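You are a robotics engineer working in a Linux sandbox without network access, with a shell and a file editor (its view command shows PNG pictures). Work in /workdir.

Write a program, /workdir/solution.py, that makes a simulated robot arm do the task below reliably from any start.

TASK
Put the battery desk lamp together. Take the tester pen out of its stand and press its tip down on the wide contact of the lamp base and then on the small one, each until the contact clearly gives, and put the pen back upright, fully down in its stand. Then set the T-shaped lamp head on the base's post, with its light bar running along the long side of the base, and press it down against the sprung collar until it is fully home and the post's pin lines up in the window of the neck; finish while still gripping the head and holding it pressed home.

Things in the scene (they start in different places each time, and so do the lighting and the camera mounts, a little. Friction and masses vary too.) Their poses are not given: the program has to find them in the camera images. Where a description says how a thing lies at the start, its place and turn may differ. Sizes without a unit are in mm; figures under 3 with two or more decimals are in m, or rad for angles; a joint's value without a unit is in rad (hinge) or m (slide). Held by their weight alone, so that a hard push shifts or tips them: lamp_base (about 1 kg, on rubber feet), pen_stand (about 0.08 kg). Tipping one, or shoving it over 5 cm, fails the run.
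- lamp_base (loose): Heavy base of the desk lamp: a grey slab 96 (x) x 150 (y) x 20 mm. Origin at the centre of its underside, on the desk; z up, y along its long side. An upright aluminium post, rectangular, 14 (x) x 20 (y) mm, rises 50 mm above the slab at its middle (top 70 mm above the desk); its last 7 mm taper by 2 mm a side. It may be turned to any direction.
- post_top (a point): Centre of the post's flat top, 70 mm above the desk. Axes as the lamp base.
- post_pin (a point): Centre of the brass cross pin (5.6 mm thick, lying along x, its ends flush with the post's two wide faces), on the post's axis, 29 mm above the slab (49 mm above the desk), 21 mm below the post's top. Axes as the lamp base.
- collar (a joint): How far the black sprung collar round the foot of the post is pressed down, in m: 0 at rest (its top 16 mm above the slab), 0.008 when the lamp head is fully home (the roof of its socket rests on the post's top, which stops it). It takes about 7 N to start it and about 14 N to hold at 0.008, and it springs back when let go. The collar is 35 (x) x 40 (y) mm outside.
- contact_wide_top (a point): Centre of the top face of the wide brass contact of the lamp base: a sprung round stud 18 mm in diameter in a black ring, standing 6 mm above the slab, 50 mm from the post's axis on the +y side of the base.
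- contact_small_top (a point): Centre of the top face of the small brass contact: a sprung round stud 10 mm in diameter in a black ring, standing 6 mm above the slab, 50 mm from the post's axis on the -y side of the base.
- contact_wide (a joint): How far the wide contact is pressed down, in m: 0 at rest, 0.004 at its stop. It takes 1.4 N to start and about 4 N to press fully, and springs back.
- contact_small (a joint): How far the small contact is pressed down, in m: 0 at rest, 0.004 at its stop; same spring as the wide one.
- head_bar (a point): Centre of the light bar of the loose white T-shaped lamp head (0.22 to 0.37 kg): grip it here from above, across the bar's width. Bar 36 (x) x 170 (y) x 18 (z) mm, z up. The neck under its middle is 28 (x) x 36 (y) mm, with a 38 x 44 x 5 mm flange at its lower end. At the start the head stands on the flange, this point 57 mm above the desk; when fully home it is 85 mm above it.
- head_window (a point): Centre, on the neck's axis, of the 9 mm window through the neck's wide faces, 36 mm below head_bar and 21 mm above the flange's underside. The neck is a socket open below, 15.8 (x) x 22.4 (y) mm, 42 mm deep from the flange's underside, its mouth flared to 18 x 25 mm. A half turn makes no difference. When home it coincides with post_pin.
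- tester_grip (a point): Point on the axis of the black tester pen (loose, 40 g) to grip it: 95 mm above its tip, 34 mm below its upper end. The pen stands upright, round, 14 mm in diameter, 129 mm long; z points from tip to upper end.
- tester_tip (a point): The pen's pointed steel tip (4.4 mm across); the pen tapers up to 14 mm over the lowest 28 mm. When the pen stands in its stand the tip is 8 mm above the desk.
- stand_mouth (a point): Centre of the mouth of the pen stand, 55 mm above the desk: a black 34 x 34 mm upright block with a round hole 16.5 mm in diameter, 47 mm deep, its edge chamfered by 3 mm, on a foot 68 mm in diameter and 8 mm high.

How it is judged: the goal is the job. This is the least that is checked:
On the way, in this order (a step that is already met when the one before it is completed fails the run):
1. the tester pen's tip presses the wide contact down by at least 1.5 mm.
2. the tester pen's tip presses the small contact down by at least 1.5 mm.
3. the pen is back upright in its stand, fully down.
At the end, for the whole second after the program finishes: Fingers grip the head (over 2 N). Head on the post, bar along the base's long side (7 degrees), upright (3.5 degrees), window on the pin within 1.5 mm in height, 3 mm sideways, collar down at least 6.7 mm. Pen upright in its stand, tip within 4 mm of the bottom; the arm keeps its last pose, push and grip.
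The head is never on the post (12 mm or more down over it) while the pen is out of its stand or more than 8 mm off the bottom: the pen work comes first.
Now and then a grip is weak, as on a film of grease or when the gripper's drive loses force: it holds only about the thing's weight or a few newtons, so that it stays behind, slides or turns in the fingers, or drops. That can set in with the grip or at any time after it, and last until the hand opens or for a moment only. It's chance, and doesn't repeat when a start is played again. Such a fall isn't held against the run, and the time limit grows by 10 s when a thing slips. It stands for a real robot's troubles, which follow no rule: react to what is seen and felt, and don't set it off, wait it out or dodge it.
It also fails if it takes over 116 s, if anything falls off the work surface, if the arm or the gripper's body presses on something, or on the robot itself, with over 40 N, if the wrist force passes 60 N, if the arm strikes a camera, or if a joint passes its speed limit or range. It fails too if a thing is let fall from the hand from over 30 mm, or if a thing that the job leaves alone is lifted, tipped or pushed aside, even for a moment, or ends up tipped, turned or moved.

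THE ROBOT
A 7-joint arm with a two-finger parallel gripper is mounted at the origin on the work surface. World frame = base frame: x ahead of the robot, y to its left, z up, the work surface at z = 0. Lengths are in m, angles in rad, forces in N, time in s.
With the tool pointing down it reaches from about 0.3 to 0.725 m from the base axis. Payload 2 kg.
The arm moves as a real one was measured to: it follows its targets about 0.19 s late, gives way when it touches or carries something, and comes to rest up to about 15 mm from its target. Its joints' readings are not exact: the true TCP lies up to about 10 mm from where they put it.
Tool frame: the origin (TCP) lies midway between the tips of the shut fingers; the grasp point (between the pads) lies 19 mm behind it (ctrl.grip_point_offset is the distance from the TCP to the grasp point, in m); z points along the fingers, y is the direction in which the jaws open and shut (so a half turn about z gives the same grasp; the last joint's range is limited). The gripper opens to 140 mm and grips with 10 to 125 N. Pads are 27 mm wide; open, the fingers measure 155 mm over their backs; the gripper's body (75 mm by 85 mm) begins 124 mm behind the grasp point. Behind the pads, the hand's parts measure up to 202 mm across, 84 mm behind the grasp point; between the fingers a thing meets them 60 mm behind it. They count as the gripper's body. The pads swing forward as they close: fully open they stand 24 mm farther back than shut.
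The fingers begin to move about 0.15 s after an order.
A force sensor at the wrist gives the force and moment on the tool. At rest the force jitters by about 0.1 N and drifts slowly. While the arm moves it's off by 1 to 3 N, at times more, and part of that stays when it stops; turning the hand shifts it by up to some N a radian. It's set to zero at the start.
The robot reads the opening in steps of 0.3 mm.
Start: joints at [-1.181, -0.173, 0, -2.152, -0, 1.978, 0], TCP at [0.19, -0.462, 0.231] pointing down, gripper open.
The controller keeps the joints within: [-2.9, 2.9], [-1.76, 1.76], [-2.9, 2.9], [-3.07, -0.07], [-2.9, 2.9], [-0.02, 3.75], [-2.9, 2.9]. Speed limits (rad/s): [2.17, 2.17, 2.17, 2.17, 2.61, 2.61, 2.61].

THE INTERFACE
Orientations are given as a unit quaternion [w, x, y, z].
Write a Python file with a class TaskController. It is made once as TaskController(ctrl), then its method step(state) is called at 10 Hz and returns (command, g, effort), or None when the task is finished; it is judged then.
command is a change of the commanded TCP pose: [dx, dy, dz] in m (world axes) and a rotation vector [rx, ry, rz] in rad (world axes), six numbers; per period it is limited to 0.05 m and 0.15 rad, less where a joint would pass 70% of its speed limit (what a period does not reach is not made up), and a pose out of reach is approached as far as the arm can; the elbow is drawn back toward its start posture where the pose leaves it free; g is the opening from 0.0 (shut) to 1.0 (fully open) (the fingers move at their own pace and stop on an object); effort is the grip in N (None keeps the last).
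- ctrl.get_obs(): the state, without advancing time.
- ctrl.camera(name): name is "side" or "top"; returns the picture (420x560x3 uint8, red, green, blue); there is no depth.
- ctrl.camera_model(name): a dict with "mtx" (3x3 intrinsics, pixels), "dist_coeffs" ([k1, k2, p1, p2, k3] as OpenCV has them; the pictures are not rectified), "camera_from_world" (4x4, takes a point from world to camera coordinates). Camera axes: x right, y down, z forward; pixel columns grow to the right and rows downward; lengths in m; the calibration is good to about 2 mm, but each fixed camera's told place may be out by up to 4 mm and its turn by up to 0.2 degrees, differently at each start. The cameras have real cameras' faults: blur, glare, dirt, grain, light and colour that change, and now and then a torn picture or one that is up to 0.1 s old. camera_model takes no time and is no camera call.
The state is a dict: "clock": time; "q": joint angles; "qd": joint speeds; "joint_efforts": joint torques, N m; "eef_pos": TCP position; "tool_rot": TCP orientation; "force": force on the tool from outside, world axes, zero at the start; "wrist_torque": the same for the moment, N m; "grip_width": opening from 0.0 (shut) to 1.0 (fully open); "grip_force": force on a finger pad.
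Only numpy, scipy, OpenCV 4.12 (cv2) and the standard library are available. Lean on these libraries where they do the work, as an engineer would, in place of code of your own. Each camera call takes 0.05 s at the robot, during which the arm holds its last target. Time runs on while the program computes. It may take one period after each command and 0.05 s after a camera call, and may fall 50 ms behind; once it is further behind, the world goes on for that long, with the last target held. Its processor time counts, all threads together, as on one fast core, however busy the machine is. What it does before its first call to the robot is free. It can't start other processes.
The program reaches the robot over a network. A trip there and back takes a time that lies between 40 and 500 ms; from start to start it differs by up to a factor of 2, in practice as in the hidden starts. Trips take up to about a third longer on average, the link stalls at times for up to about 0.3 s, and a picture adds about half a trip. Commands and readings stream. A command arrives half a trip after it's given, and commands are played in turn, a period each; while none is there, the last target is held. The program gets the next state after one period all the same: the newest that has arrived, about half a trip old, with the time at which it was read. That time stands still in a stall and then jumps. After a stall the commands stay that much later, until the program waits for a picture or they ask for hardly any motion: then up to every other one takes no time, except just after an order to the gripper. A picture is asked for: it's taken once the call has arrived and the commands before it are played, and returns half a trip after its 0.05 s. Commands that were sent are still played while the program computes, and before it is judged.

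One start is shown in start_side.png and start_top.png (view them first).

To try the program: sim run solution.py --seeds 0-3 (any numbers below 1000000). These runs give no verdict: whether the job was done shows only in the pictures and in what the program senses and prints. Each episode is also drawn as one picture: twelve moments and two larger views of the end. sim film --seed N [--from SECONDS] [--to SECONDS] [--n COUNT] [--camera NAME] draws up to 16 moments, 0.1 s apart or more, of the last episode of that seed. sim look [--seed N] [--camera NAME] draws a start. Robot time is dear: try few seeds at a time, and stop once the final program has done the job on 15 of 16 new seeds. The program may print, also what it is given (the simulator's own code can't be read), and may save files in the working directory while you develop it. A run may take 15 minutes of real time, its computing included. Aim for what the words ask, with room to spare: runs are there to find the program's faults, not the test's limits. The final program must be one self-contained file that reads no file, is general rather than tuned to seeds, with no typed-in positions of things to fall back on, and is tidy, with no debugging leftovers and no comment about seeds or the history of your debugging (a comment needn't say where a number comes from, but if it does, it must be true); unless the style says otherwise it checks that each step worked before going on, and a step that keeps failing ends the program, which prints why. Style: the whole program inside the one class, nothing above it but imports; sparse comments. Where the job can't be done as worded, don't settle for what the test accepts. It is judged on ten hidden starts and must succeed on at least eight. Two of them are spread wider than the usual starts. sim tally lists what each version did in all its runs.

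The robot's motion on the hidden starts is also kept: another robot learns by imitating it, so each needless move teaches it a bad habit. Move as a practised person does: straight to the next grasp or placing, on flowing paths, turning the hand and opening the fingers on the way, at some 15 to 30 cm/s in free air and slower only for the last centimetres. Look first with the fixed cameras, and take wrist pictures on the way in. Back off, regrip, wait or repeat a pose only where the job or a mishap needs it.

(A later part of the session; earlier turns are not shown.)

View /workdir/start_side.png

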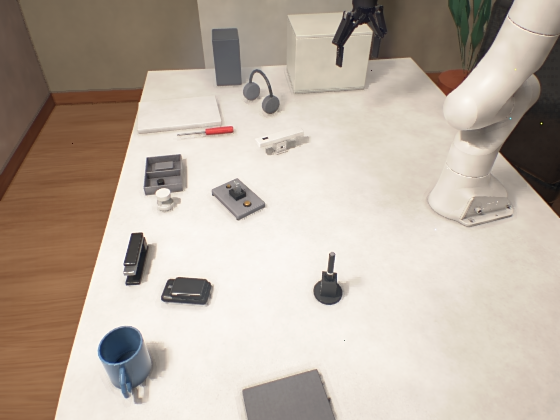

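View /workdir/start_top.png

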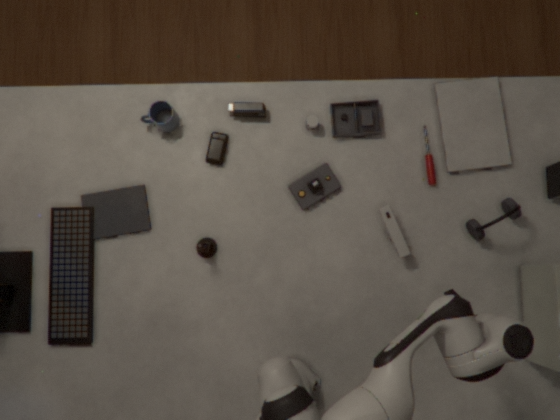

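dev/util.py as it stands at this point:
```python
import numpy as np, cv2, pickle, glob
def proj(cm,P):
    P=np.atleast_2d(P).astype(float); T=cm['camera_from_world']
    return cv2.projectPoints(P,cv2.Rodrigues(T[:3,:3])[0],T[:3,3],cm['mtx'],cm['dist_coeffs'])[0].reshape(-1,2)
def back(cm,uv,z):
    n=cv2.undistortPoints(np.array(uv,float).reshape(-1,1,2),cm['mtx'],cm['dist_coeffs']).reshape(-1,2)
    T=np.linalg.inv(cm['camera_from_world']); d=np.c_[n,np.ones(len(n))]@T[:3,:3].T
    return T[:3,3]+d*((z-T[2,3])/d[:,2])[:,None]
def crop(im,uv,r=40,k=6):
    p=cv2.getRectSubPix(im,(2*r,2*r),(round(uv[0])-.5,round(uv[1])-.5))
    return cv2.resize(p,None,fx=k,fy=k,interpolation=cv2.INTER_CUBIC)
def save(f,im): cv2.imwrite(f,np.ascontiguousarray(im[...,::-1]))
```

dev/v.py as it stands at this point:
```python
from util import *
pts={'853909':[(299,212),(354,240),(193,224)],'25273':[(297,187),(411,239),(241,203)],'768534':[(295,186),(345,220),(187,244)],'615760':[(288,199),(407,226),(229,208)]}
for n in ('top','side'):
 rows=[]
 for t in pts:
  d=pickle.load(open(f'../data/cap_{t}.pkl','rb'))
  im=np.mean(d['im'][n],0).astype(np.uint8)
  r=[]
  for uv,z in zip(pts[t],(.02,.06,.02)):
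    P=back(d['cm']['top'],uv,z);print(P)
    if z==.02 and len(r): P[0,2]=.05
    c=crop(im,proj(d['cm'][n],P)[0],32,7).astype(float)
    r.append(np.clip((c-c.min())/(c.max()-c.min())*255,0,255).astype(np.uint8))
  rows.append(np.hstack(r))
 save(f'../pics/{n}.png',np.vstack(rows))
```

```bash
cd /workdir; cat > dev/exp1.py <<'E'
import numpy as np, pickle
from scipy.spatial.transform import Rotation as R
class TaskController:
    def __init__(s, ctrl):
        s.c=ctrl; s.gen=None; s.log=[]; s.pics=[]; s.g=1.
    def step(s, st):
        s.st=st
        if s.gen is None:
            s.p=st['eef_pos'].copy(); s.yaw=-1.181; s.gen=s.run()
        try: c=next(s.gen)
        except StopIteration:
            pickle.dump((s.log,s.pics,{n:s.c.camera_model(n) for n in('top','side')}),open('/workdir/data/exp1.pkl','wb')); return None
        s.log.append((st,s.p.copy(),s.yaw,s.g))
        return c,s.g,40
    def mv(s,p,yaw,T):
        p0=s.p.copy(); y0=s.yaw; n=int(T*10)
        for i in range(1,n+1):
            u=i/n; u=u**3*(10-15*u+6*u*u)
            q=p0+(np.array(p)-p0)*u; y=y0+(yaw-y0)*u
            c=np.r_[q-s.p,0,0,y-s.yaw]; s.p=q; s.yaw=y
            yield c
    def hold(s,n):
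        for i in range(n): yield np.zeros(6)
    def pic(s):
        a=s.c.camera('side'); b=s.c.camera('top'); s.pics.append((s.c.get_obs(),a,b))
    def run(s):
        s.pic(); s.g=.3
        yield from s.mv([.515,.29,.2],1.45,4.5); yield from s.hold(12); s.pic()
        yield from s.mv([.515,.29,.15],1.45,1); yield from s.hold(12); s.pic()
        s.g=.1
        yield from s.mv([.55,-.05,.15],1.45,2); yield from s.hold(12); s.pic()
        for d in ([.003,0,0],[.003,0,0],[-.003,0,0],[-.003,0,0],[0,.003,0],[0,.003,0],[0,-.003,0],[0,-.003,0]):
            yield from s.mv(s.p+d,1.45,.1); yield from s.hold(8)
        s.g=.4
        for i in range(20): yield from s.mv(s.p+[0,0,-.001],1.45,.1)
        yield from s.hold(8); s.pic()
        yield from s.mv([.456,-.227,.12],0,2); yield from s.hold(12); s.pic()
E
sim run dev/exp1.py --seeds 0
cd dev; cat > v.py <<'E'
from util import *
from scipy.spatial.transform import Rotation as R
log,pics,cm=pickle.load(open('../data/exp1.pkl','rb'))
np.set_printoptions(precision=2,suppress=True,linewidth=200)
for st,p,y,g in log:
    M=R.from_quat(np.roll(st['tool_rot'],-1))*(R.from_euler('z',y)*R.from_euler('x',np.pi)).inv()
    print('%.2f'%st['clock'],p*1e3,(st['eef_pos']-p)*1e3,np.degrees(M.as_rotvec()),st['force'],'%.1f'%(st['grip_width']*140))
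rows=[]
for st,a,b in pics:
    P=st['eef_pos']+[0,0,.06]
    for im,n in((a,'side'),(b,'top')):
        pass
    rows.append(np.vstack([crop(a,proj(cm['side'],P)[0],60,4),crop(b,proj(cm['top'],P)[0],60,4)]))
save('../pics/a.png',np.vstack([np.hstack(rows[:3]),np.hstack(rows[3:])]))
E
python3 v.py
```

View /workdir/pics/a.png

```text
seed 0: ran (30.89 s)
  peaks (forces smoothed over 0.04 s; joint_speed as a share of its limit): {'wrist_N': 1.05, 'joint_speed': 0.37}
seed 0 drawn, picture: /workdir/pics/film_5_0.png
1 run
0.00 [ 190.01 -462.35  230.77] [-0.03 -0.08  0.  ] [ 0.04  0.02 -0.02] [0. 0. 0.] 140.1
0.81 [ 190.24 -461.81  230.75] [-0.27 -0.62  0.02] [ 0.04  0.02 -0.12] [ 0.1  -0.19  0.04] 140.1
0.91 [ 190.84 -460.42  230.69] [-0.87 -2.02  0.08] [ 0.04  0.02 -0.4 ] [ 0.13 -0.09  0.01] 140.1
1.00 [ 191.96 -457.82  230.59] [-1.99 -4.61  0.19] [ 0.04  0.02 -0.92] [ 0.05 -0.04 -0.18] 140.1
1.09 [ 193.72 -453.75  230.42] [-3.75 -8.68  0.35] [ 0.04  0.02 -1.74] [0.07 0.21 0.04] 140.1
1.21 [ 196.22 -447.97  230.18] [ -6.24 -14.46   0.58] [ 0.04  0.02 -2.9 ] [-0.05 -0.08 -0.31] 115.5
1.30 [ 199.53 -440.3   229.87] [ -9.56 -22.12   0.89] [ 0.04  0.02 -4.43] [ 0.09 -0.11 -0.29] 92.5
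1.40 [ 203.71 -430.62  229.47] [-13.73 -31.64   1.12] [ 0.06  0.03 -6.36] [-0.02  0.13 -0.38] 67.6
1.51 [ 208.8  -418.85  228.99] [-18.15 -42.4    0.86] [ 0.13  0.09 -8.59] [ 0.07  0.08 -0.18] 42.7
1.61 [ 214.81 -404.94  228.42] [-22.29 -54.13   0.1 ] [  0.26   0.19 -10.85] [-0.2   0.27  0.25] 41.9
1.71 [ 221.74 -388.88  227.77] [-26.37 -66.23  -0.69] [  0.4    0.32 -13.09] [ 0.01 -0.22 -0.14] 41.9
1.81 [ 229.59 -370.73  227.02] [-30.61 -78.34  -0.96] [  0.49   0.46 -15.35] [-0.41 -0.08 -0.5 ] 41.9
1.90 [ 238.3  -350.55  226.2 ] [-35.42 -91.1   -0.58] [  0.51   0.58 -17.77] [-0.05 -0.36 -0.13] 41.9
2.01 [ 247.86 -328.43  225.29] [ -39.57 -102.1     0.15] [  0.47   0.73 -19.82] [-0.11 -0.67  0.07] 41.9
2.10 [ 258.19 -304.51  224.32] [ -44.76 -114.88    1.08] [  0.38   0.88 -22.29] [-0.71 -0.32  0.49] 41.9
2.21 [ 269.24 -278.94  223.27] [ -49.01 -125.34    1.92] [  0.23   1.05 -24.22] [-2.06 -0.51  0.16] 41.9
2.31 [ 280.92 -251.9   222.16] [ -52.78 -135.85    2.55] [  0.15   1.11 -26.23] [-1.12  0.32  0.78] 41.9
2.41 [ 293.15 -223.58  221.  ] [ -55.6  -145.25    3.07] [  0.08   1.1  -28.07] [-0.41 -0.4  -0.32] 41.9
2.51 [ 305.85 -194.19  219.8 ] [ -57.73 -153.6     3.53] [ -0.02   1.03 -29.72] [-2.08 -0.96 -0.74] 41.9
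2.61 [ 318.91 -163.95  218.57] [ -59.34 -160.79    3.92] [ -0.13   0.92 -31.16] [-1.43 -0.75 -0.42] 41.9
2.72 [ 332.23 -133.1   217.3 ] [ -59.88 -164.08    4.21] [ -0.2    0.86 -31.96] [-1.11  0.95 -1.08] 41.9
2.81 [ 345.72 -101.88  216.03] [ -62.26 -170.24    4.68] [ -0.26   0.81 -33.39] [-1.41 -0.46 -0.3 ] 41.9
2.91 [359.26 -70.54 214.75] [ -63.37 -172.83    5.08] [ -0.34   0.74 -34.13] [-1.48 -1.21 -0.25] 41.9
3.01 [372.74 -39.33 213.47] [ -64.18 -174.13    5.42] [ -0.43   0.62 -34.63] [-3.38 -2.06  0.35] 41.9
3.11 [386.07  -8.48 212.21] [ -64.68 -174.21    5.66] [ -0.53   0.46 -34.86] [-1.34  0.39 -0.06] 41.9
3.21 [399.13  21.76 210.97] [ -65.15 -172.94    5.83] [ -0.62   0.3  -34.82] [-2.86 -1.69 -0.16] 41.9
3.31 [411.82  51.15 209.77] [ -66.02 -170.22    6.04] [ -0.68   0.25 -34.53] [-1.63 -2.08 -0.27] 41.9
3.41 [424.06  79.47 208.61] [ -68.74 -166.14    5.71] [ -0.76   0.33 -34.  ] [-3.34 -1.84  0.4 ] 41.9
3.51 [435.74 106.51 207.5 ] [ -72.31 -161.75    5.25] [ -0.96   0.26 -33.22] [-2.35 -1.09 -1.11] 41.9
3.61 [446.78 132.08 206.46] [ -73.54 -157.33    5.42] [ -1.17  -0.07 -32.18] [-3.43 -1.04 -1.63] 41.9
3.71 [457.12 156.   205.48] [ -72.65 -152.15    5.98] [ -1.3   -0.44 -30.9 ] [-3.36 -2.9  -0.04] 41.9
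3.82 [466.67 178.12 204.58] [ -69.32 -142.52    6.35] [ -1.14  -0.7  -28.96] [-1.94 -2.1  -0.04] 41.9
3.91 [475.39 198.3  203.75] [ -67.25 -135.49    6.47] [ -0.76  -0.76 -27.84] [-2.28 -2.29 -0.6 ] 41.9
4.01 [483.23 216.46 203.01] [ -63.96 -124.26    6.29] [ -0.21  -0.64 -26.09] [-3.02 -1.72 -0.2 ] 41.9
4.11 [490.16 232.51 202.35] [ -60.31 -113.77    6.01] [  0.04  -0.52 -24.11] [-2.4  -3.01  0.39] 41.9
4.20 [496.17 246.42 201.78] [ -56.99 -105.54    5.68] [  0.1   -0.43 -22.37] [-2.19 -3.78  0.75] 41.9
4.31 [501.26 258.2  201.3 ] [-51.64 -93.14   5.04] [  0.11  -0.32 -19.74] [-2.66 -3.12 -0.43] 41.9
4.41 [505.44 267.88 200.9 ] [-46.8  -82.33   4.38] [  0.11  -0.21 -17.45] [-3.27 -2.47  0.33] 41.9
4.50 [508.75 275.54 200.59] [-42.08 -72.7    3.7 ] [  0.15  -0.18 -15.45] [-2.43 -3.39 -0.49] 41.9
4.61 [511.25 281.32 200.35] [-35.51 -59.86   2.67] [  0.25  -0.2  -12.88] [-2.25 -3.41  0.08] 41.9
4.71 [513.01 285.4  200.19] [-29.62 -48.34   1.59] [  0.38  -0.26 -10.67] [-2.66 -4.46  0.25] 41.9
4.81 [514.13 287.99 200.08] [-24.02 -36.89   0.46] [ 0.53 -0.34 -8.58] [-2.48 -4.53 -0.28] 41.9
4.89 [514.73 289.38 200.03] [-19.67 -28.07  -0.39] [ 0.68 -0.42 -7.01] [-2.03 -3.99  0.09] 41.9
5.00 [514.97 289.92 200.  ] [-14.34 -17.89  -1.39] [ 0.85 -0.51 -5.16] [-1.78 -4.17  0.01] 41.9
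5.11 [515. 290. 200.] [-10.3  -10.26  -2.18] [ 0.95 -0.47 -3.69] [-2.73 -4.22 -0.37] 41.9
5.22 [515. 290. 200.] [-7.38 -4.91 -2.7 ] [ 1.   -0.4  -2.62] [-1.72 -4.59  0.09] 41.9
5.31 [515. 290. 200.] [-5.61 -1.83 -2.96] [ 1.03 -0.34 -2.  ] [-1.9  -4.47 -0.6 ] 41.9
5.41 [515. 290. 200.] [-4.29  0.29 -3.1 ] [ 1.05 -0.28 -1.57] [-2.28 -3.9  -0.33] 41.9
5.51 [515. 290. 200.] [-3.43  1.29 -3.15] [ 1.04 -0.25 -1.33] [-2.21 -4.46  0.06] 41.9
5.61 [515. 290. 200.] [-2.84  1.43 -3.13] [ 1.   -0.26 -1.22] [-2.04 -4.2   0.12] 41.9
5.70 [515. 290. 200.] [-2.48  1.21 -3.06] [ 0.94 -0.28 -1.16] [-2.38 -4.28 -0.05] 41.9
5.81 [515. 290. 200.] [-2.15  0.9  -3.02] [ 0.86 -0.32 -1.12] [-2.01 -4.03 -0.19] 41.9
5.92 [515. 290. 200.] [-1.88  0.63 -3.06] [ 0.8  -0.35 -1.09] [-1.9  -4.33 -0.02] 41.9
6.01 [515. 290. 200.] [-1.69  0.42 -3.14] [ 0.74 -0.38 -1.07] [-2.25 -4.19 -0.01] 41.9
6.10 [515. 290. 200.] [-1.51  0.21 -3.22] [ 0.69 -0.4  -1.06] [-2.13 -4.02  0.06] 41.9
6.20 [515. 290. 200.] [-1.31 -0.02 -3.29] [ 0.63 -0.43 -1.04] [-2.13 -4.25  0.04] 41.9
6.31 [515. 290. 200.] [-1.1  -0.26 -3.36] [ 0.57 -0.46 -1.02] [-2.39 -4.39 -0.28] 41.9
6.40 [515.   290.   199.57] [-0.92 -0.46 -2.98] [ 0.52 -0.49 -1.01] [-2.24 -4.43 -0.21] 41.9
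7.32 [515.  290.  197.1] [-0.17 -1.3  -0.7 ] [ 0.3  -0.6  -0.94] [-2.26 -4.31 -0.09] 41.9
7.43 [515.   290.   191.85] [-0.17 -1.3   4.56] [ 0.3  -0.6  -0.94] [-2.18 -4.28  0.03] 41.9
7.53 [515.   290.   184.13] [-0.17 -1.3  12.27] [ 0.3  -0.6  -0.94] [-2.24 -4.2  -0.1 ] 41.9
7.63 [515. 290. 175.] [-0.13 -1.39 21.38] [ 0.29 -0.61 -0.94] [-2.19 -4.32  0.05] 41.9
7.73 [515.   290.   165.87] [-0.03 -1.62 30.38] [ 0.26 -0.61 -0.94] [-2.15 -4.11  0.22] 41.9
7.83 [515.   290.   158.15] [-0.11 -1.82 37.38] [ 0.2  -0.56 -0.94] [-2.13 -4.2   0.12] 41.9
7.93 [515.  290.  152.9] [-0.71 -2.07 39.9 ] [ 0.07 -0.33 -0.93] [-2.06 -3.8   0.57] 41.9
8.03 [515.   290.   150.43] [-1.84 -2.46 37.3 ] [-0.11  0.09 -0.92] [-2.35 -4.73  0.3 ] 41.9
8.13 [515. 290. 150.] [-2.2  -2.42 30.01] [-0.2   0.35 -0.91] [-2.23 -4.6   0.12] 41.9
8.23 [515. 290. 150.] [-2.29 -2.21 20.6 ] [-0.22  0.53 -0.91] [-2.07 -4.25  0.53] 41.9
8.33 [515. 290. 150.] [-2.48 -2.1  11.48] [-0.23  0.68 -0.91] [-1.93 -5.33  0.02] 41.9
8.43 [515. 290. 150.] [-2.65 -2.09  4.49] [-0.26  0.78 -0.91] [-2.53 -4.8  -0.4 ] 41.9
8.53 [515. 290. 150.] [-2.69 -2.15  0.76] [-0.29  0.82 -0.92] [-2.37 -4.12 -0.5 ] 41.9
8.63 [515. 290. 150.] [-2.53 -2.24 -0.55] [-0.32  0.79 -0.92] [-2.13 -4.61 -0.5 ] 41.9
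8.73 [515. 290. 150.] [-2.19 -2.2  -0.56] [-0.34  0.72 -0.91] [-1.87 -4.36  0.22] 41.9
8.83 [515. 290. 150.] [-1.99 -2.25 -0.58] [-0.37  0.68 -0.9 ] [-2.23 -4.4  -0.  ] 41.9
8.94 [515. 290. 150.] [-1.85 -2.41 -0.64] [-0.41  0.65 -0.89] [-2.02 -4.48 -0.05] 41.9
9.03 [515. 290. 150.] [-1.75 -2.54 -0.68] [-0.44  0.63 -0.88] [-2.16 -4.45  0.22] 41.9
9.13 [515. 290. 150.] [-1.63 -2.74 -0.74] [-0.48  0.61 -0.87] [-2.22 -4.37  0.14] 41.9
9.22 [515. 290. 150.] [-1.52 -2.89 -0.77] [-0.52  0.59 -0.86] [-2.29 -4.64 -0.09] 41.9
9.33 [515. 290. 150.] [-1.42 -3.06 -0.82] [-0.56  0.57 -0.85] [-2.11 -4.27  0.04] 41.9
9.43 [515.04 289.61 150.  ] [-1.37 -2.81 -0.86] [-0.59  0.55 -0.83] [-2.02 -4.52  0.18] 41.9
10.32 [515.3  287.09 150.  ] [-1.27 -0.87 -1.01] [-0.72  0.48 -0.79] [-2.31 -4.31  0.34] 41.9
10.43 [515.93 280.95 150.  ] [-1.9   5.27 -1.01] [-0.73  0.48 -0.79] [-1.91 -4.56  0.2 ] 41.9
10.53 [517.03 270.31 150.  ] [-2.99 15.91 -1.01] [-0.72  0.48 -0.79] [-2.05 -4.39  0.07] 41.9
10.63 [518.62 254.8  150.  ] [-4.55 31.35 -1.01] [-0.73  0.48 -0.79] [-2.06 -4.57  0.37] 41.0
10.73 [520.71 234.55 150.  ] [-6.37 51.12 -1.03] [-0.75  0.47 -0.78] [-2.23 -4.4  -0.12] 17.5
10.82 [523.23 210.04 150.  ] [-8.12 74.12 -1.11] [-0.78  0.46 -0.75] [-2.41 -4.39  0.07] 13.9
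10.93 [526.11 182.07 150.  ] [-9.29 97.92 -1.74] [-0.87  0.48 -0.71] [-2.21 -4.1  -0.14] 13.9
11.03 [529.24 151.66 150.  ] [ -9.89 120.27  -3.2 ] [-1.03  0.51 -0.65] [-2.08 -3.91  0.49] 13.9
11.13 [532.5 120.  150. ] [-10.07 137.65  -4.69] [-1.23  0.55 -0.59] [-2.38 -3.88  0.01] 13.9
11.22 [535.76  88.34 150.  ] [-10.65 153.97  -5.26] [-1.34  0.6  -0.59] [-3.08 -2.57 -1.28] 13.9
11.34 [538.89  57.93 150.  ] [ -9.22 154.26  -5.17] [-1.42  0.67 -0.65] [-2.29 -3.42 -0.3 ] 13.9
11.43 [541.77  29.96 150.  ] [ -8.71 155.73  -4.71] [-1.44  0.72 -0.72] [-1.85 -4.35 -1.16] 13.9
11.53 [544.29   5.45 150.  ] [ -8.28 151.96  -4.15] [-1.43  0.77 -0.81] [-2.34 -4.62 -0.87] 13.9
11.63 [546.38 -14.8  150.  ] [ -7.58 138.    -3.59] [-1.41  0.82 -0.88] [-2.22 -4.94  1.46] 13.9
11.73 [547.97 -30.31 150.  ] [ -7.07 121.47  -3.22] [-1.37  0.86 -0.91] [-0.99 -5.33  0.54] 13.9
11.82 [549.07 -40.95 150.  ] [ -6.53 103.32  -2.99] [-1.32  0.9  -0.94] [-3.16 -5.18  0.65] 13.9
11.93 [549.7  -47.09 150.  ] [-5.66 80.   -2.8 ] [-1.25  0.93 -0.97] [-1.55 -5.87  0.43] 13.9
12.03 [549.96 -49.61 150.  ] [-4.81 56.44 -2.67] [-1.17  0.94 -0.98] [-1.93 -5.63 -0.33] 13.9
12.13 [550. -50. 150.] [-4.65 33.59 -2.52] [-1.07  0.92 -0.97] [-1.9  -5.35 -0.44] 13.9
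12.23 [550. -50. 150.] [-5.07 17.35 -2.42] [-0.98  0.9  -0.93] [-2.15 -4.96  0.36] 13.9
12.33 [550. -50. 150.] [-5.6   6.22 -2.34] [-0.9   0.87 -0.88] [-1.88 -4.78  0.57] 13.9
12.42 [550. -50. 150.] [-5.94  0.53 -2.32] [-0.86  0.85 -0.83] [-2.67 -4.46 -0.2 ] 13.9
12.53 [550. -50. 150.] [-6.2  -3.35 -2.29] [-0.82  0.84 -0.77] [-2.08 -4.14  0.27] 13.9
12.62 [550. -50. 150.] [-6.25 -4.19 -2.28] [-0.82  0.84 -0.74] [-2.01 -4.47  0.26] 13.9
12.72 [550. -50. 150.] [-6.21 -3.92 -2.29] [-0.81  0.84 -0.69] [-2.14 -4.13  0.16] 13.9
12.83 [550. -50. 150.] [-6.14 -3.22 -2.32] [-0.8   0.83 -0.62] [-2.1  -4.24  0.25] 13.9
12.93 [550. -50. 150.] [-6.1  -2.84 -2.34] [-0.78  0.83 -0.58] [-2.25 -4.16  0.06] 13.9
13.03 [550. -50. 150.] [-6.09 -2.76 -2.36] [-0.77  0.83 -0.58] [-2.05 -4.32  0.14] 13.9
13.13 [550. -50. 150.] [-6.09 -2.8  -2.37] [-0.76  0.83 -0.59] [-2.14 -4.27  0.33] 13.9
13.23 [550. -50. 150.] [-6.09 -2.83 -2.4 ] [-0.74  0.83 -0.6 ] [-2.02 -4.29  0.02] 13.9
13.32 [550. -50. 150.] [-6.09 -2.81 -2.41] [-0.73  0.83 -0.6 ] [-2.14 -4.54 -0.05] 13.9
13.43 [553. -50. 150.] [-9.08 -2.75 -2.43] [-0.72  0.83 -0.6 ] [-2.06 -4.38  0.16] 13.9
14.35 [553. -50. 150.] [-9.05 -2.52 -2.49] [-0.66  0.83 -0.59] [-2.16 -4.49  0.26] 13.9
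14.45 [553. -50. 150.] [-9.05 -2.52 -2.49] [-0.66  0.83 -0.59] [-2.31 -4.45  0.15] 13.9
14.55 [553. -50. 150.] [-9.05 -2.52 -2.49] [-0.66  0.83 -0.59] [-2.27 -4.32  0.19] 13.9
14.66 [553. -50. 150.] [-8.95 -2.49 -2.47] [-0.66  0.81 -0.59] [-2.46 -4.41  0.  ] 13.9
14.76 [553. -50. 150.] [-8.59 -2.34 -2.23] [-0.66  0.77 -0.57] [-2.06 -4.4  -0.03] 13.9
14.86 [553. -50. 150.] [-8.27 -2.22 -1.96] [-0.65  0.73 -0.56] [-2.28 -4.48  0.  ] 13.9
14.94 [553. -50. 150.] [-8.13 -2.17 -1.85] [-0.64  0.72 -0.56] [-2.23 -4.67  0.06] 13.9
15.05 [553. -50. 150.] [-8.09 -2.16 -1.82] [-0.63  0.71 -0.56] [-2.03 -4.48  0.16] 13.9
15.16 [556. -50. 150.] [-11.1   -2.15  -1.83] [-0.62  0.71 -0.56] [-2.15 -4.32 -0.09] 13.9
15.26 [556. -50. 150.] [-11.1   -2.13  -1.84] [-0.61  0.71 -0.56] [-2.3  -4.42  0.09] 13.9
15.35 [556. -50. 150.] [-11.1   -2.09  -1.85] [-0.6   0.71 -0.56] [-2.17 -4.61  0.29] 13.9
15.46 [556. -50. 150.] [-11.09  -2.05  -1.86] [-0.6   0.71 -0.56] [-1.97 -4.29  0.29] 13.9
15.55 [556. -50. 150.] [-10.95  -2.01  -1.76] [-0.59  0.7  -0.56] [-2.32 -4.77 -0.32] 13.9
15.65 [556. -50. 150.] [-9.93 -1.98 -1.26] [-0.59  0.62 -0.54] [-1.75 -4.8  -0.03] 13.9
15.75 [556. -50. 150.] [-8.93 -1.97 -0.97] [-0.6   0.56 -0.53] [-1.78 -4.51 -0.07] 13.9
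15.85 [556. -50. 150.] [-8.45 -1.96 -1.02] [-0.6   0.55 -0.53] [-2.15 -4.17  0.19] 13.9
15.97 [556. -50. 150.] [-8.29 -1.96 -1.2 ] [-0.59  0.57 -0.53] [-2.07 -4.22 -0.06] 13.9
16.06 [553. -50. 150.] [-5.26 -1.95 -1.28] [-0.58  0.57 -0.53] [-1.95 -4.39 -0.09] 13.9
16.16 [553. -50. 150.] [-5.24 -1.94 -1.29] [-0.58  0.57 -0.53] [-2.12 -4.08 -0.08] 13.9
16.25 [553. -50. 150.] [-5.22 -1.92 -1.28] [-0.57  0.57 -0.53] [-2.09 -4.32 -0.1 ] 13.9
16.35 [553. -50. 150.] [-5.2  -1.89 -1.27] [-0.56  0.57 -0.53] [-2.16 -4.19  0.08] 13.9
16.40 [553. -50. 150.] [-5.19 -1.86 -1.26] [-0.56  0.57 -0.53] [-2.41 -4.4  -0.02] 13.9
16.56 [553. -50. 150.] [-5.2  -1.95 -1.27] [-0.55  0.57 -0.54] [-2.28 -4.42 -0.09] 13.9
16.67 [553. -50. 150.] [-5.21 -2.03 -1.27] [-0.54  0.57 -0.55] [-2.2  -4.27  0.11] 13.9
16.76 [553. -50. 150.] [-5.21 -2.05 -1.28] [-0.54  0.57 -0.55] [-2.24 -4.12  0.  ] 13.9
16.87 [553. -50. 150.] [-5.21 -2.02 -1.29] [-0.53  0.57 -0.55] [-2.15 -4.18 -0.05] 13.9
16.96 [550. -50. 150.] [-2.21 -1.98 -1.29] [-0.53  0.57 -0.55] [-2.22 -4.28 -0.03] 13.9
17.06 [550. -50. 150.] [-2.21 -1.94 -1.29] [-0.52  0.57 -0.55] [-2.13 -4.13  0.2 ] 13.9
17.16 [550. -50. 150.] [-2.2  -1.92 -1.29] [-0.52  0.57 -0.55] [-2.29 -4.33  0.13] 13.9
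17.25 [550. -50. 150.] [-2.21 -1.9  -1.29] [-0.51  0.57 -0.55] [-2.61 -4.14  0.01] 13.9
17.34 [550. -50. 150.] [-2.21 -1.9  -1.3 ] [-0.51  0.57 -0.55] [-2.06 -4.26  0.09] 13.9
17.46 [550. -50. 150.] [-2.22 -2.   -1.3 ] [-0.5   0.57 -0.56] [-2.24 -4.19 -0.07] 13.9
17.54 [550. -50. 150.] [-2.23 -2.07 -1.3 ] [-0.5   0.57 -0.57] [-2.11 -4.43  0.32] 13.9
17.66 [550. -50. 150.] [-2.23 -2.11 -1.31] [-0.5   0.57 -0.57] [-2.25 -4.3  -0.02] 13.9
17.76 [550. -50. 150.] [-2.22 -2.09 -1.3 ] [-0.49  0.56 -0.57] [-2.33 -4.38  0.14] 13.9
17.86 [550. -47. 150.] [-2.22 -5.06 -1.3 ] [-0.49  0.56 -0.57] [-2.13 -4.18 -0.27] 13.9
17.96 [550. -47. 150.] [-2.22 -5.03 -1.31] [-0.48  0.56 -0.57] [-2.13 -4.48 -0.3 ] 13.9
18.05 [550. -47. 150.] [-2.22 -5.01 -1.31] [-0.48  0.56 -0.57] [-2.18 -4.4   0.02] 13.9
18.16 [550. -47. 150.] [-2.22 -5.   -1.31] [-0.48  0.56 -0.57] [-2.25 -4.4   0.11] 13.9
18.26 [550. -47. 150.] [-2.2  -4.76 -1.31] [-0.47  0.56 -0.55] [-2.2  -4.72  0.09] 13.9
18.36 [550. -47. 150.] [-2.09 -3.58 -1.31] [-0.47  0.56 -0.43] [-2.13 -4.37  0.37] 13.9
18.45 [550. -47. 150.] [-1.99 -2.49 -1.32] [-0.46  0.56 -0.31] [-2.37 -4.42  0.1 ] 13.9
18.54 [550. -47. 150.] [-1.95 -1.97 -1.32] [-0.46  0.56 -0.26] [-2.12 -4.35  0.28] 13.9
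18.66 [550. -47. 150.] [-1.94 -1.93 -1.32] [-0.46  0.56 -0.26] [-1.91 -4.41 -0.19] 13.9
18.75 [550. -44. 150.] [-1.95 -5.08 -1.32] [-0.45  0.56 -0.27] [-2.08 -4.46  0.06] 13.9
18.86 [550. -44. 150.] [-1.97 -5.22 -1.32] [-0.45  0.56 -0.29] [-2.1  -4.22  0.24] 13.9
18.96 [550. -44. 150.] [-1.97 -5.26 -1.32] [-0.45  0.56 -0.29] [-2.2  -4.55  0.26] 13.9
19.06 [550. -44. 150.] [-1.97 -5.23 -1.32] [-0.45  0.56 -0.29] [-2.3  -4.53  0.35] 13.9
19.14 [550. -44. 150.] [-1.96 -5.07 -1.33] [-0.45  0.56 -0.28] [-2.38 -4.8  -0.  ] 13.9
19.25 [550. -44. 150.] [-1.86 -3.9  -1.33] [-0.44  0.56 -0.15] [-2.4 -4.3  0.2] 13.9
19.36 [550. -44. 150.] [-1.75 -2.7  -1.33] [-0.43  0.56 -0.03] [-2.55 -4.44 -0.55] 13.9
19.46 [550. -44. 150.] [-1.71 -2.27 -1.33] [-0.43  0.56  0.01] [-2.3  -4.32  0.18] 13.9
19.55 [550. -44. 150.] [-1.71 -2.25 -1.33] [-0.43  0.56  0.01] [-2.24 -4.54 -0.27] 13.9
19.65 [550. -47. 150.] [-1.72  0.66 -1.33] [-0.43  0.56  0.  ] [-2.14 -4.42  0.07] 13.9
19.76 [550. -47. 150.] [-1.73  0.57 -1.33] [-0.43  0.56 -0.  ] [-2.03 -4.34 -0.22] 13.9
19.86 [550. -47. 150.] [-1.73  0.55 -1.33] [-0.43  0.56 -0.01] [-1.99 -4.38  0.38] 13.9
19.95 [550. -47. 150.] [-1.73  0.56 -1.33] [-0.43  0.56 -0.01] [-2.24 -4.5   0.19] 13.9
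20.06 [550. -47. 150.] [-1.75  0.36 -1.34] [-0.43  0.56 -0.03] [-1.82 -4.32  0.02] 13.9
20.16 [550. -47. 150.] [-1.84 -0.71 -1.33] [-0.43  0.56 -0.14] [-1.92 -4.48  0.06] 13.9
20.26 [550. -47. 150.] [-1.93 -1.8  -1.33] [-0.42  0.56 -0.25] [-1.97 -4.34  0.17] 13.9
20.35 [550. -47. 150.] [-1.98 -2.3  -1.33] [-0.42  0.56 -0.31] [-2.07 -4.4   0.02] 13.9
20.46 [550. -47. 150.] [-1.98 -2.35 -1.33] [-0.42  0.56 -0.31] [-2.05 -4.4   0.1 ] 13.9
20.55 [550. -50. 150.] [-1.97  0.76 -1.33] [-0.42  0.56 -0.3 ] [-2.16 -4.43 -0.08] 13.9
20.66 [550. -50. 150.] [-1.96  0.89 -1.33] [-0.42  0.56 -0.29] [-2.1  -4.33 -0.16] 13.9
20.76 [550. -50. 150.] [-1.96  0.96 -1.33] [-0.42  0.56 -0.28] [-1.71 -4.4   0.  ] 13.9
20.86 [550. -50. 150.] [-1.96  0.96 -1.34] [-0.42  0.56 -0.28] [-1.94 -4.49  0.2 ] 13.9
20.96 [550. -50. 150.] [-1.98  0.72 -1.33] [-0.42  0.56 -0.3 ] [-1.86 -4.17  0.14] 13.9
21.05 [550. -50. 150.] [-2.06 -0.26 -1.33] [-0.42  0.56 -0.41] [-2.23 -4.34  0.14] 13.9
21.16 [550. -50. 150.] [-2.18 -1.46 -1.33] [-0.42  0.56 -0.53] [-2.03 -4.51  0.05] 13.9
21.25 [550. -50. 150.] [-2.22 -1.94 -1.33] [-0.42  0.56 -0.58] [-2.   -4.34 -0.02] 13.9
21.35 [550. -50. 150.] [-2.23 -2.01 -1.33] [-0.42  0.56 -0.59] [-2.18 -4.38  0.09] 13.9
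21.46 [550. -50. 149.] [-2.22 -1.9  -0.34] [-0.42  0.56 -0.58] [-2.07 -3.93 -0.14] 13.9
21.56 [550. -50. 148.] [-2.21 -1.79  0.67] [-0.42  0.56 -0.57] [-2.1  -4.13  0.25] 13.9
21.66 [550. -50. 147.] [-2.2  -1.73  1.67] [-0.42  0.56 -0.56] [-2.08 -4.12 -0.05] 13.9
21.76 [550. -50. 146.] [-2.21 -1.72  2.67] [-0.42  0.56 -0.56] [-2.24 -4.11  0.15] 13.9
21.84 [550. -50. 145.] [-2.2  -1.73  3.67] [-0.42  0.56 -0.56] [-1.98 -4.16  0.1 ] 13.9
21.96 [550. -50. 144.] [-2.2  -1.74  4.67] [-0.41  0.56 -0.56] [-1.83 -3.98  0.06] 34.2
22.06 [550. -50. 143.] [-2.21 -1.74  5.66] [-0.41  0.56 -0.56] [-2.02 -4.06  0.24] 55.5
22.16 [550. -50. 142.] [-2.33 -1.72  6.51] [-0.41  0.58 -0.56] [-2.24 -4.05  0.05] 56.0
22.26 [550. -50. 141.] [-2.74 -1.68  6.95] [-0.4   0.64 -0.56] [-2.1  -4.21  0.2 ] 56.0
22.36 [550. -50. 140.] [-3.09 -1.64  7.07] [-0.4   0.7  -0.56] [-2.23 -3.9   0.28] 56.0
22.46 [550. -50. 139.] [-3.21 -1.63  7.03] [-0.4   0.73 -0.56] [-2.04 -3.93  0.04] 56.0
22.57 [550. -50. 138.] [-3.23 -1.63  6.84] [-0.4   0.74 -0.56] [-2.01 -4.44  0.37] 56.0
22.66 [550. -50. 137.] [-3.23 -1.63  6.86] [-0.4   0.75 -0.56] [-2.25 -4.32  0.22] 56.0
22.74 [550. -50. 136.] [-3.22 -1.63  7.  ] [-0.4   0.75 -0.56] [-2.1  -4.4   0.44] 56.0
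22.85 [550. -50. 135.] [-3.21 -1.63  6.92] [-0.4   0.75 -0.56] [-1.83 -4.02  0.04] 56.0
22.95 [550. -50. 134.] [-3.2  -1.64  6.93] [-0.4   0.75 -0.56] [-2.21 -4.12  0.19] 56.0
23.06 [550. -50. 133.] [-3.2  -1.64  6.86] [-0.4   0.75 -0.56] [-2.37 -4.54  0.39] 56.0
23.16 [550. -50. 132.] [-3.2  -1.63  6.87] [-0.4   0.75 -0.56] [-2.41 -4.16  0.34] 56.0
23.26 [550. -50. 131.] [-3.2  -1.63  6.88] [-0.4   0.75 -0.56] [-2.17 -4.31  0.2 ] 56.0
23.36 [550. -50. 130.] [-3.19 -1.63  6.88] [-0.4   0.75 -0.55] [-1.98 -4.22  0.26] 56.0
23.45 [550. -50. 130.] [-3.19 -1.63  5.96] [-0.4   0.75 -0.55] [-2.3  -4.28  0.23] 56.0
23.55 [550. -50. 130.] [-3.18 -1.63  4.97] [-0.4   0.75 -0.55] [-1.97 -4.18  0.35] 56.0
23.66 [550. -50. 130.] [-3.18 -1.64  3.88] [-0.4   0.75 -0.55] [-2.27 -4.35  0.04] 56.0
23.75 [550. -50. 130.] [-3.18 -1.64  2.97] [-0.4   0.75 -0.55] [-2.5  -4.13  0.13] 56.0
23.85 [550. -50. 130.] [-3.19 -1.63  2.01] [-0.39  0.75 -0.55] [-2.02 -4.12  0.08] 56.0
23.96 [550. -50. 130.] [-3.23 -1.63  1.36] [-0.39  0.77 -0.55] [-1.71 -4.05  0.1 ] 56.0
24.06 [550. -50. 130.] [-3.2  -1.63  1.2 ] [-0.39  0.77 -0.55] [-2.14 -4.34 -0.08] 56.0
24.06 [550. -50. 130.] [-3.2  -1.63  1.2 ] [-0.39  0.77 -0.55] [-2.14 -4.34 -0.08] 56.0
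24.06 [549.89 -50.2  129.99] [-3.09 -1.43  1.22] [-0.39  0.77 -0.46] [-2.14 -4.34 -0.08] 56.0
25.29 [549.2  -51.52 129.91] [-2.33 -0.11  1.3 ] [-0.39  0.76  0.16] [-1.97 -4.3   0.38] 56.0
25.41 [547.5  -54.71 129.73] [-0.64  3.09  1.49] [-0.38  0.77  1.66] [-2.16 -4.02  0.04] 56.0
25.50 [544.56 -60.25 129.42] [2.31 8.63 1.8 ] [-0.36  0.78  4.26] [-2.16 -4.05 -0.01] 56.0
25.61 [540.27 -68.32 128.96] [ 6.59 16.67  2.26] [-0.33  0.79  8.05] [-1.95 -4.31  0.09] 56.0
25.71 [534.67 -78.87 128.37] [12.14 26.94  2.83] [-0.3   0.8  12.97] [-2.43 -4.19  0.04] 56.0
25.82 [527.89 -91.62 127.65] [18.58 38.36  3.27] [-0.25  0.84 18.81] [-2.39 -4.06  0.23] 56.0
25.91 [ 520.16 -106.19  126.83] [25.51 50.22  3.39] [-0.19  0.89 24.86] [-2.03 -3.83  0.43] 56.0
26.01 [ 511.75 -122.02  125.93] [32.35 61.23  2.88] [-0.11  0.97 30.23] [-2.52 -3.99  0.42] 56.0
26.11 [ 503.  -138.5  125. ] [38.72 70.48  1.81] [-0.04  1.09 34.85] [-1.53 -4.16  0.76] 56.0
26.21 [ 494.25 -154.98  124.07] [43.79 77.03  0.62] [ 0.03  1.2  38.29] [-2.25 -3.88 -0.49] 56.0
26.31 [ 485.84 -170.81  123.17] [46.79 80.27 -0.11] [ 0.09  1.29 40.3 ] [-2.09 -3.35 -0.5 ] 56.0
26.41 [ 478.11 -185.38  122.35] [47.59 80.09 -0.28] [ 0.14  1.33 40.78] [-1.72 -3.9  -0.04] 56.0
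26.51 [ 471.33 -198.13  121.63] [46.24 76.71 -0.16] [ 0.17  1.33 39.72] [-2.21 -2.55  0.16] 56.0
26.60 [ 465.73 -208.68  121.04] [43.7  71.91 -0.02] [ 0.2   1.31 37.83] [-3.5  -2.4   1.14] 56.0
26.71 [ 461.44 -216.75  120.58] [38.02 61.9  -0.16] [ 0.22  1.26 33.39] [-3.37 -2.65 -0.22] 56.0
26.81 [ 458.5  -222.29  120.27] [31.9  51.49 -0.5 ] [ 0.24  1.22 28.57] [-4.03 -2.82 -0.42] 56.0
26.91 [ 456.8  -225.48  120.09] [25.09 39.99 -1.02] [ 0.25  1.18 23.11] [-3.38 -1.29 -0.45] 56.0
26.92 [ 456.11 -226.8   120.01] [25.12 40.15 -1.  ] [ 0.26  1.17 23.17] [-3.12 -1.58 -0.22] 56.0
26.92 [ 456. -227.  120.] [25.23 40.35 -0.99] [ 0.26  1.17 23.27] [-3.12 -1.58 -0.22] 56.0
27.20 [ 456. -227.  120.] [ 7.55 10.34 -2.62] [0.25 1.1  8.69] [-3.91 -2.58  0.36] 56.0
27.31 [ 456. -227.  120.] [ 5.15  6.62 -2.85] [0.24 1.09 6.79] [-2.91 -1.84 -0.35] 56.0
27.42 [ 456. -227.  120.] [ 4.75  6.28 -2.92] [0.23 1.08 5.49] [-2.68 -0.72  0.37] 56.0
27.50 [ 456. -227.  120.] [ 4.06  5.13 -3.07] [0.22 1.08 4.09] [-2.32 -0.25  0.58] 56.0
27.61 [ 456. -227.  120.] [ 2.36  2.   -3.32] [0.21 1.08 2.51] [-2.6  -0.94  0.35] 56.0
27.69 [ 456. -227.  120.] [ 1.03 -0.49 -3.46] [0.21 1.08 1.71] [-2.61 -1.2  -0.28] 56.0
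27.81 [ 456. -227.  120.] [-0.13 -2.71 -3.54] [0.22 1.08 1.16] [-2.42 -0.98  0.34] 56.0
27.89 [ 456. -227.  120.] [-0.42 -3.27 -3.55] [0.21 1.08 0.99] [-2.64 -1.2   0.11] 56.0
28.01 [ 456. -227.  120.] [-0.33 -3.09 -3.54] [0.21 1.08 0.92] [-2.68 -1.24  0.11] 56.0
28.11 [ 456. -227.  120.] [-0.14 -2.73 -3.53] [0.21 1.08 0.91] [-2.62 -0.94 -0.1 ] 56.0
28.21 [ 456. -227.  120.] [-0.03 -2.51 -3.53] [0.21 1.08 0.91] [-2.42 -0.63  0.02] 56.0
28.31 [ 456. -227.  120.] [-0.03 -2.5  -3.53] [0.2  1.08 0.91] [-2.66 -1.02  0.13] 56.0
```

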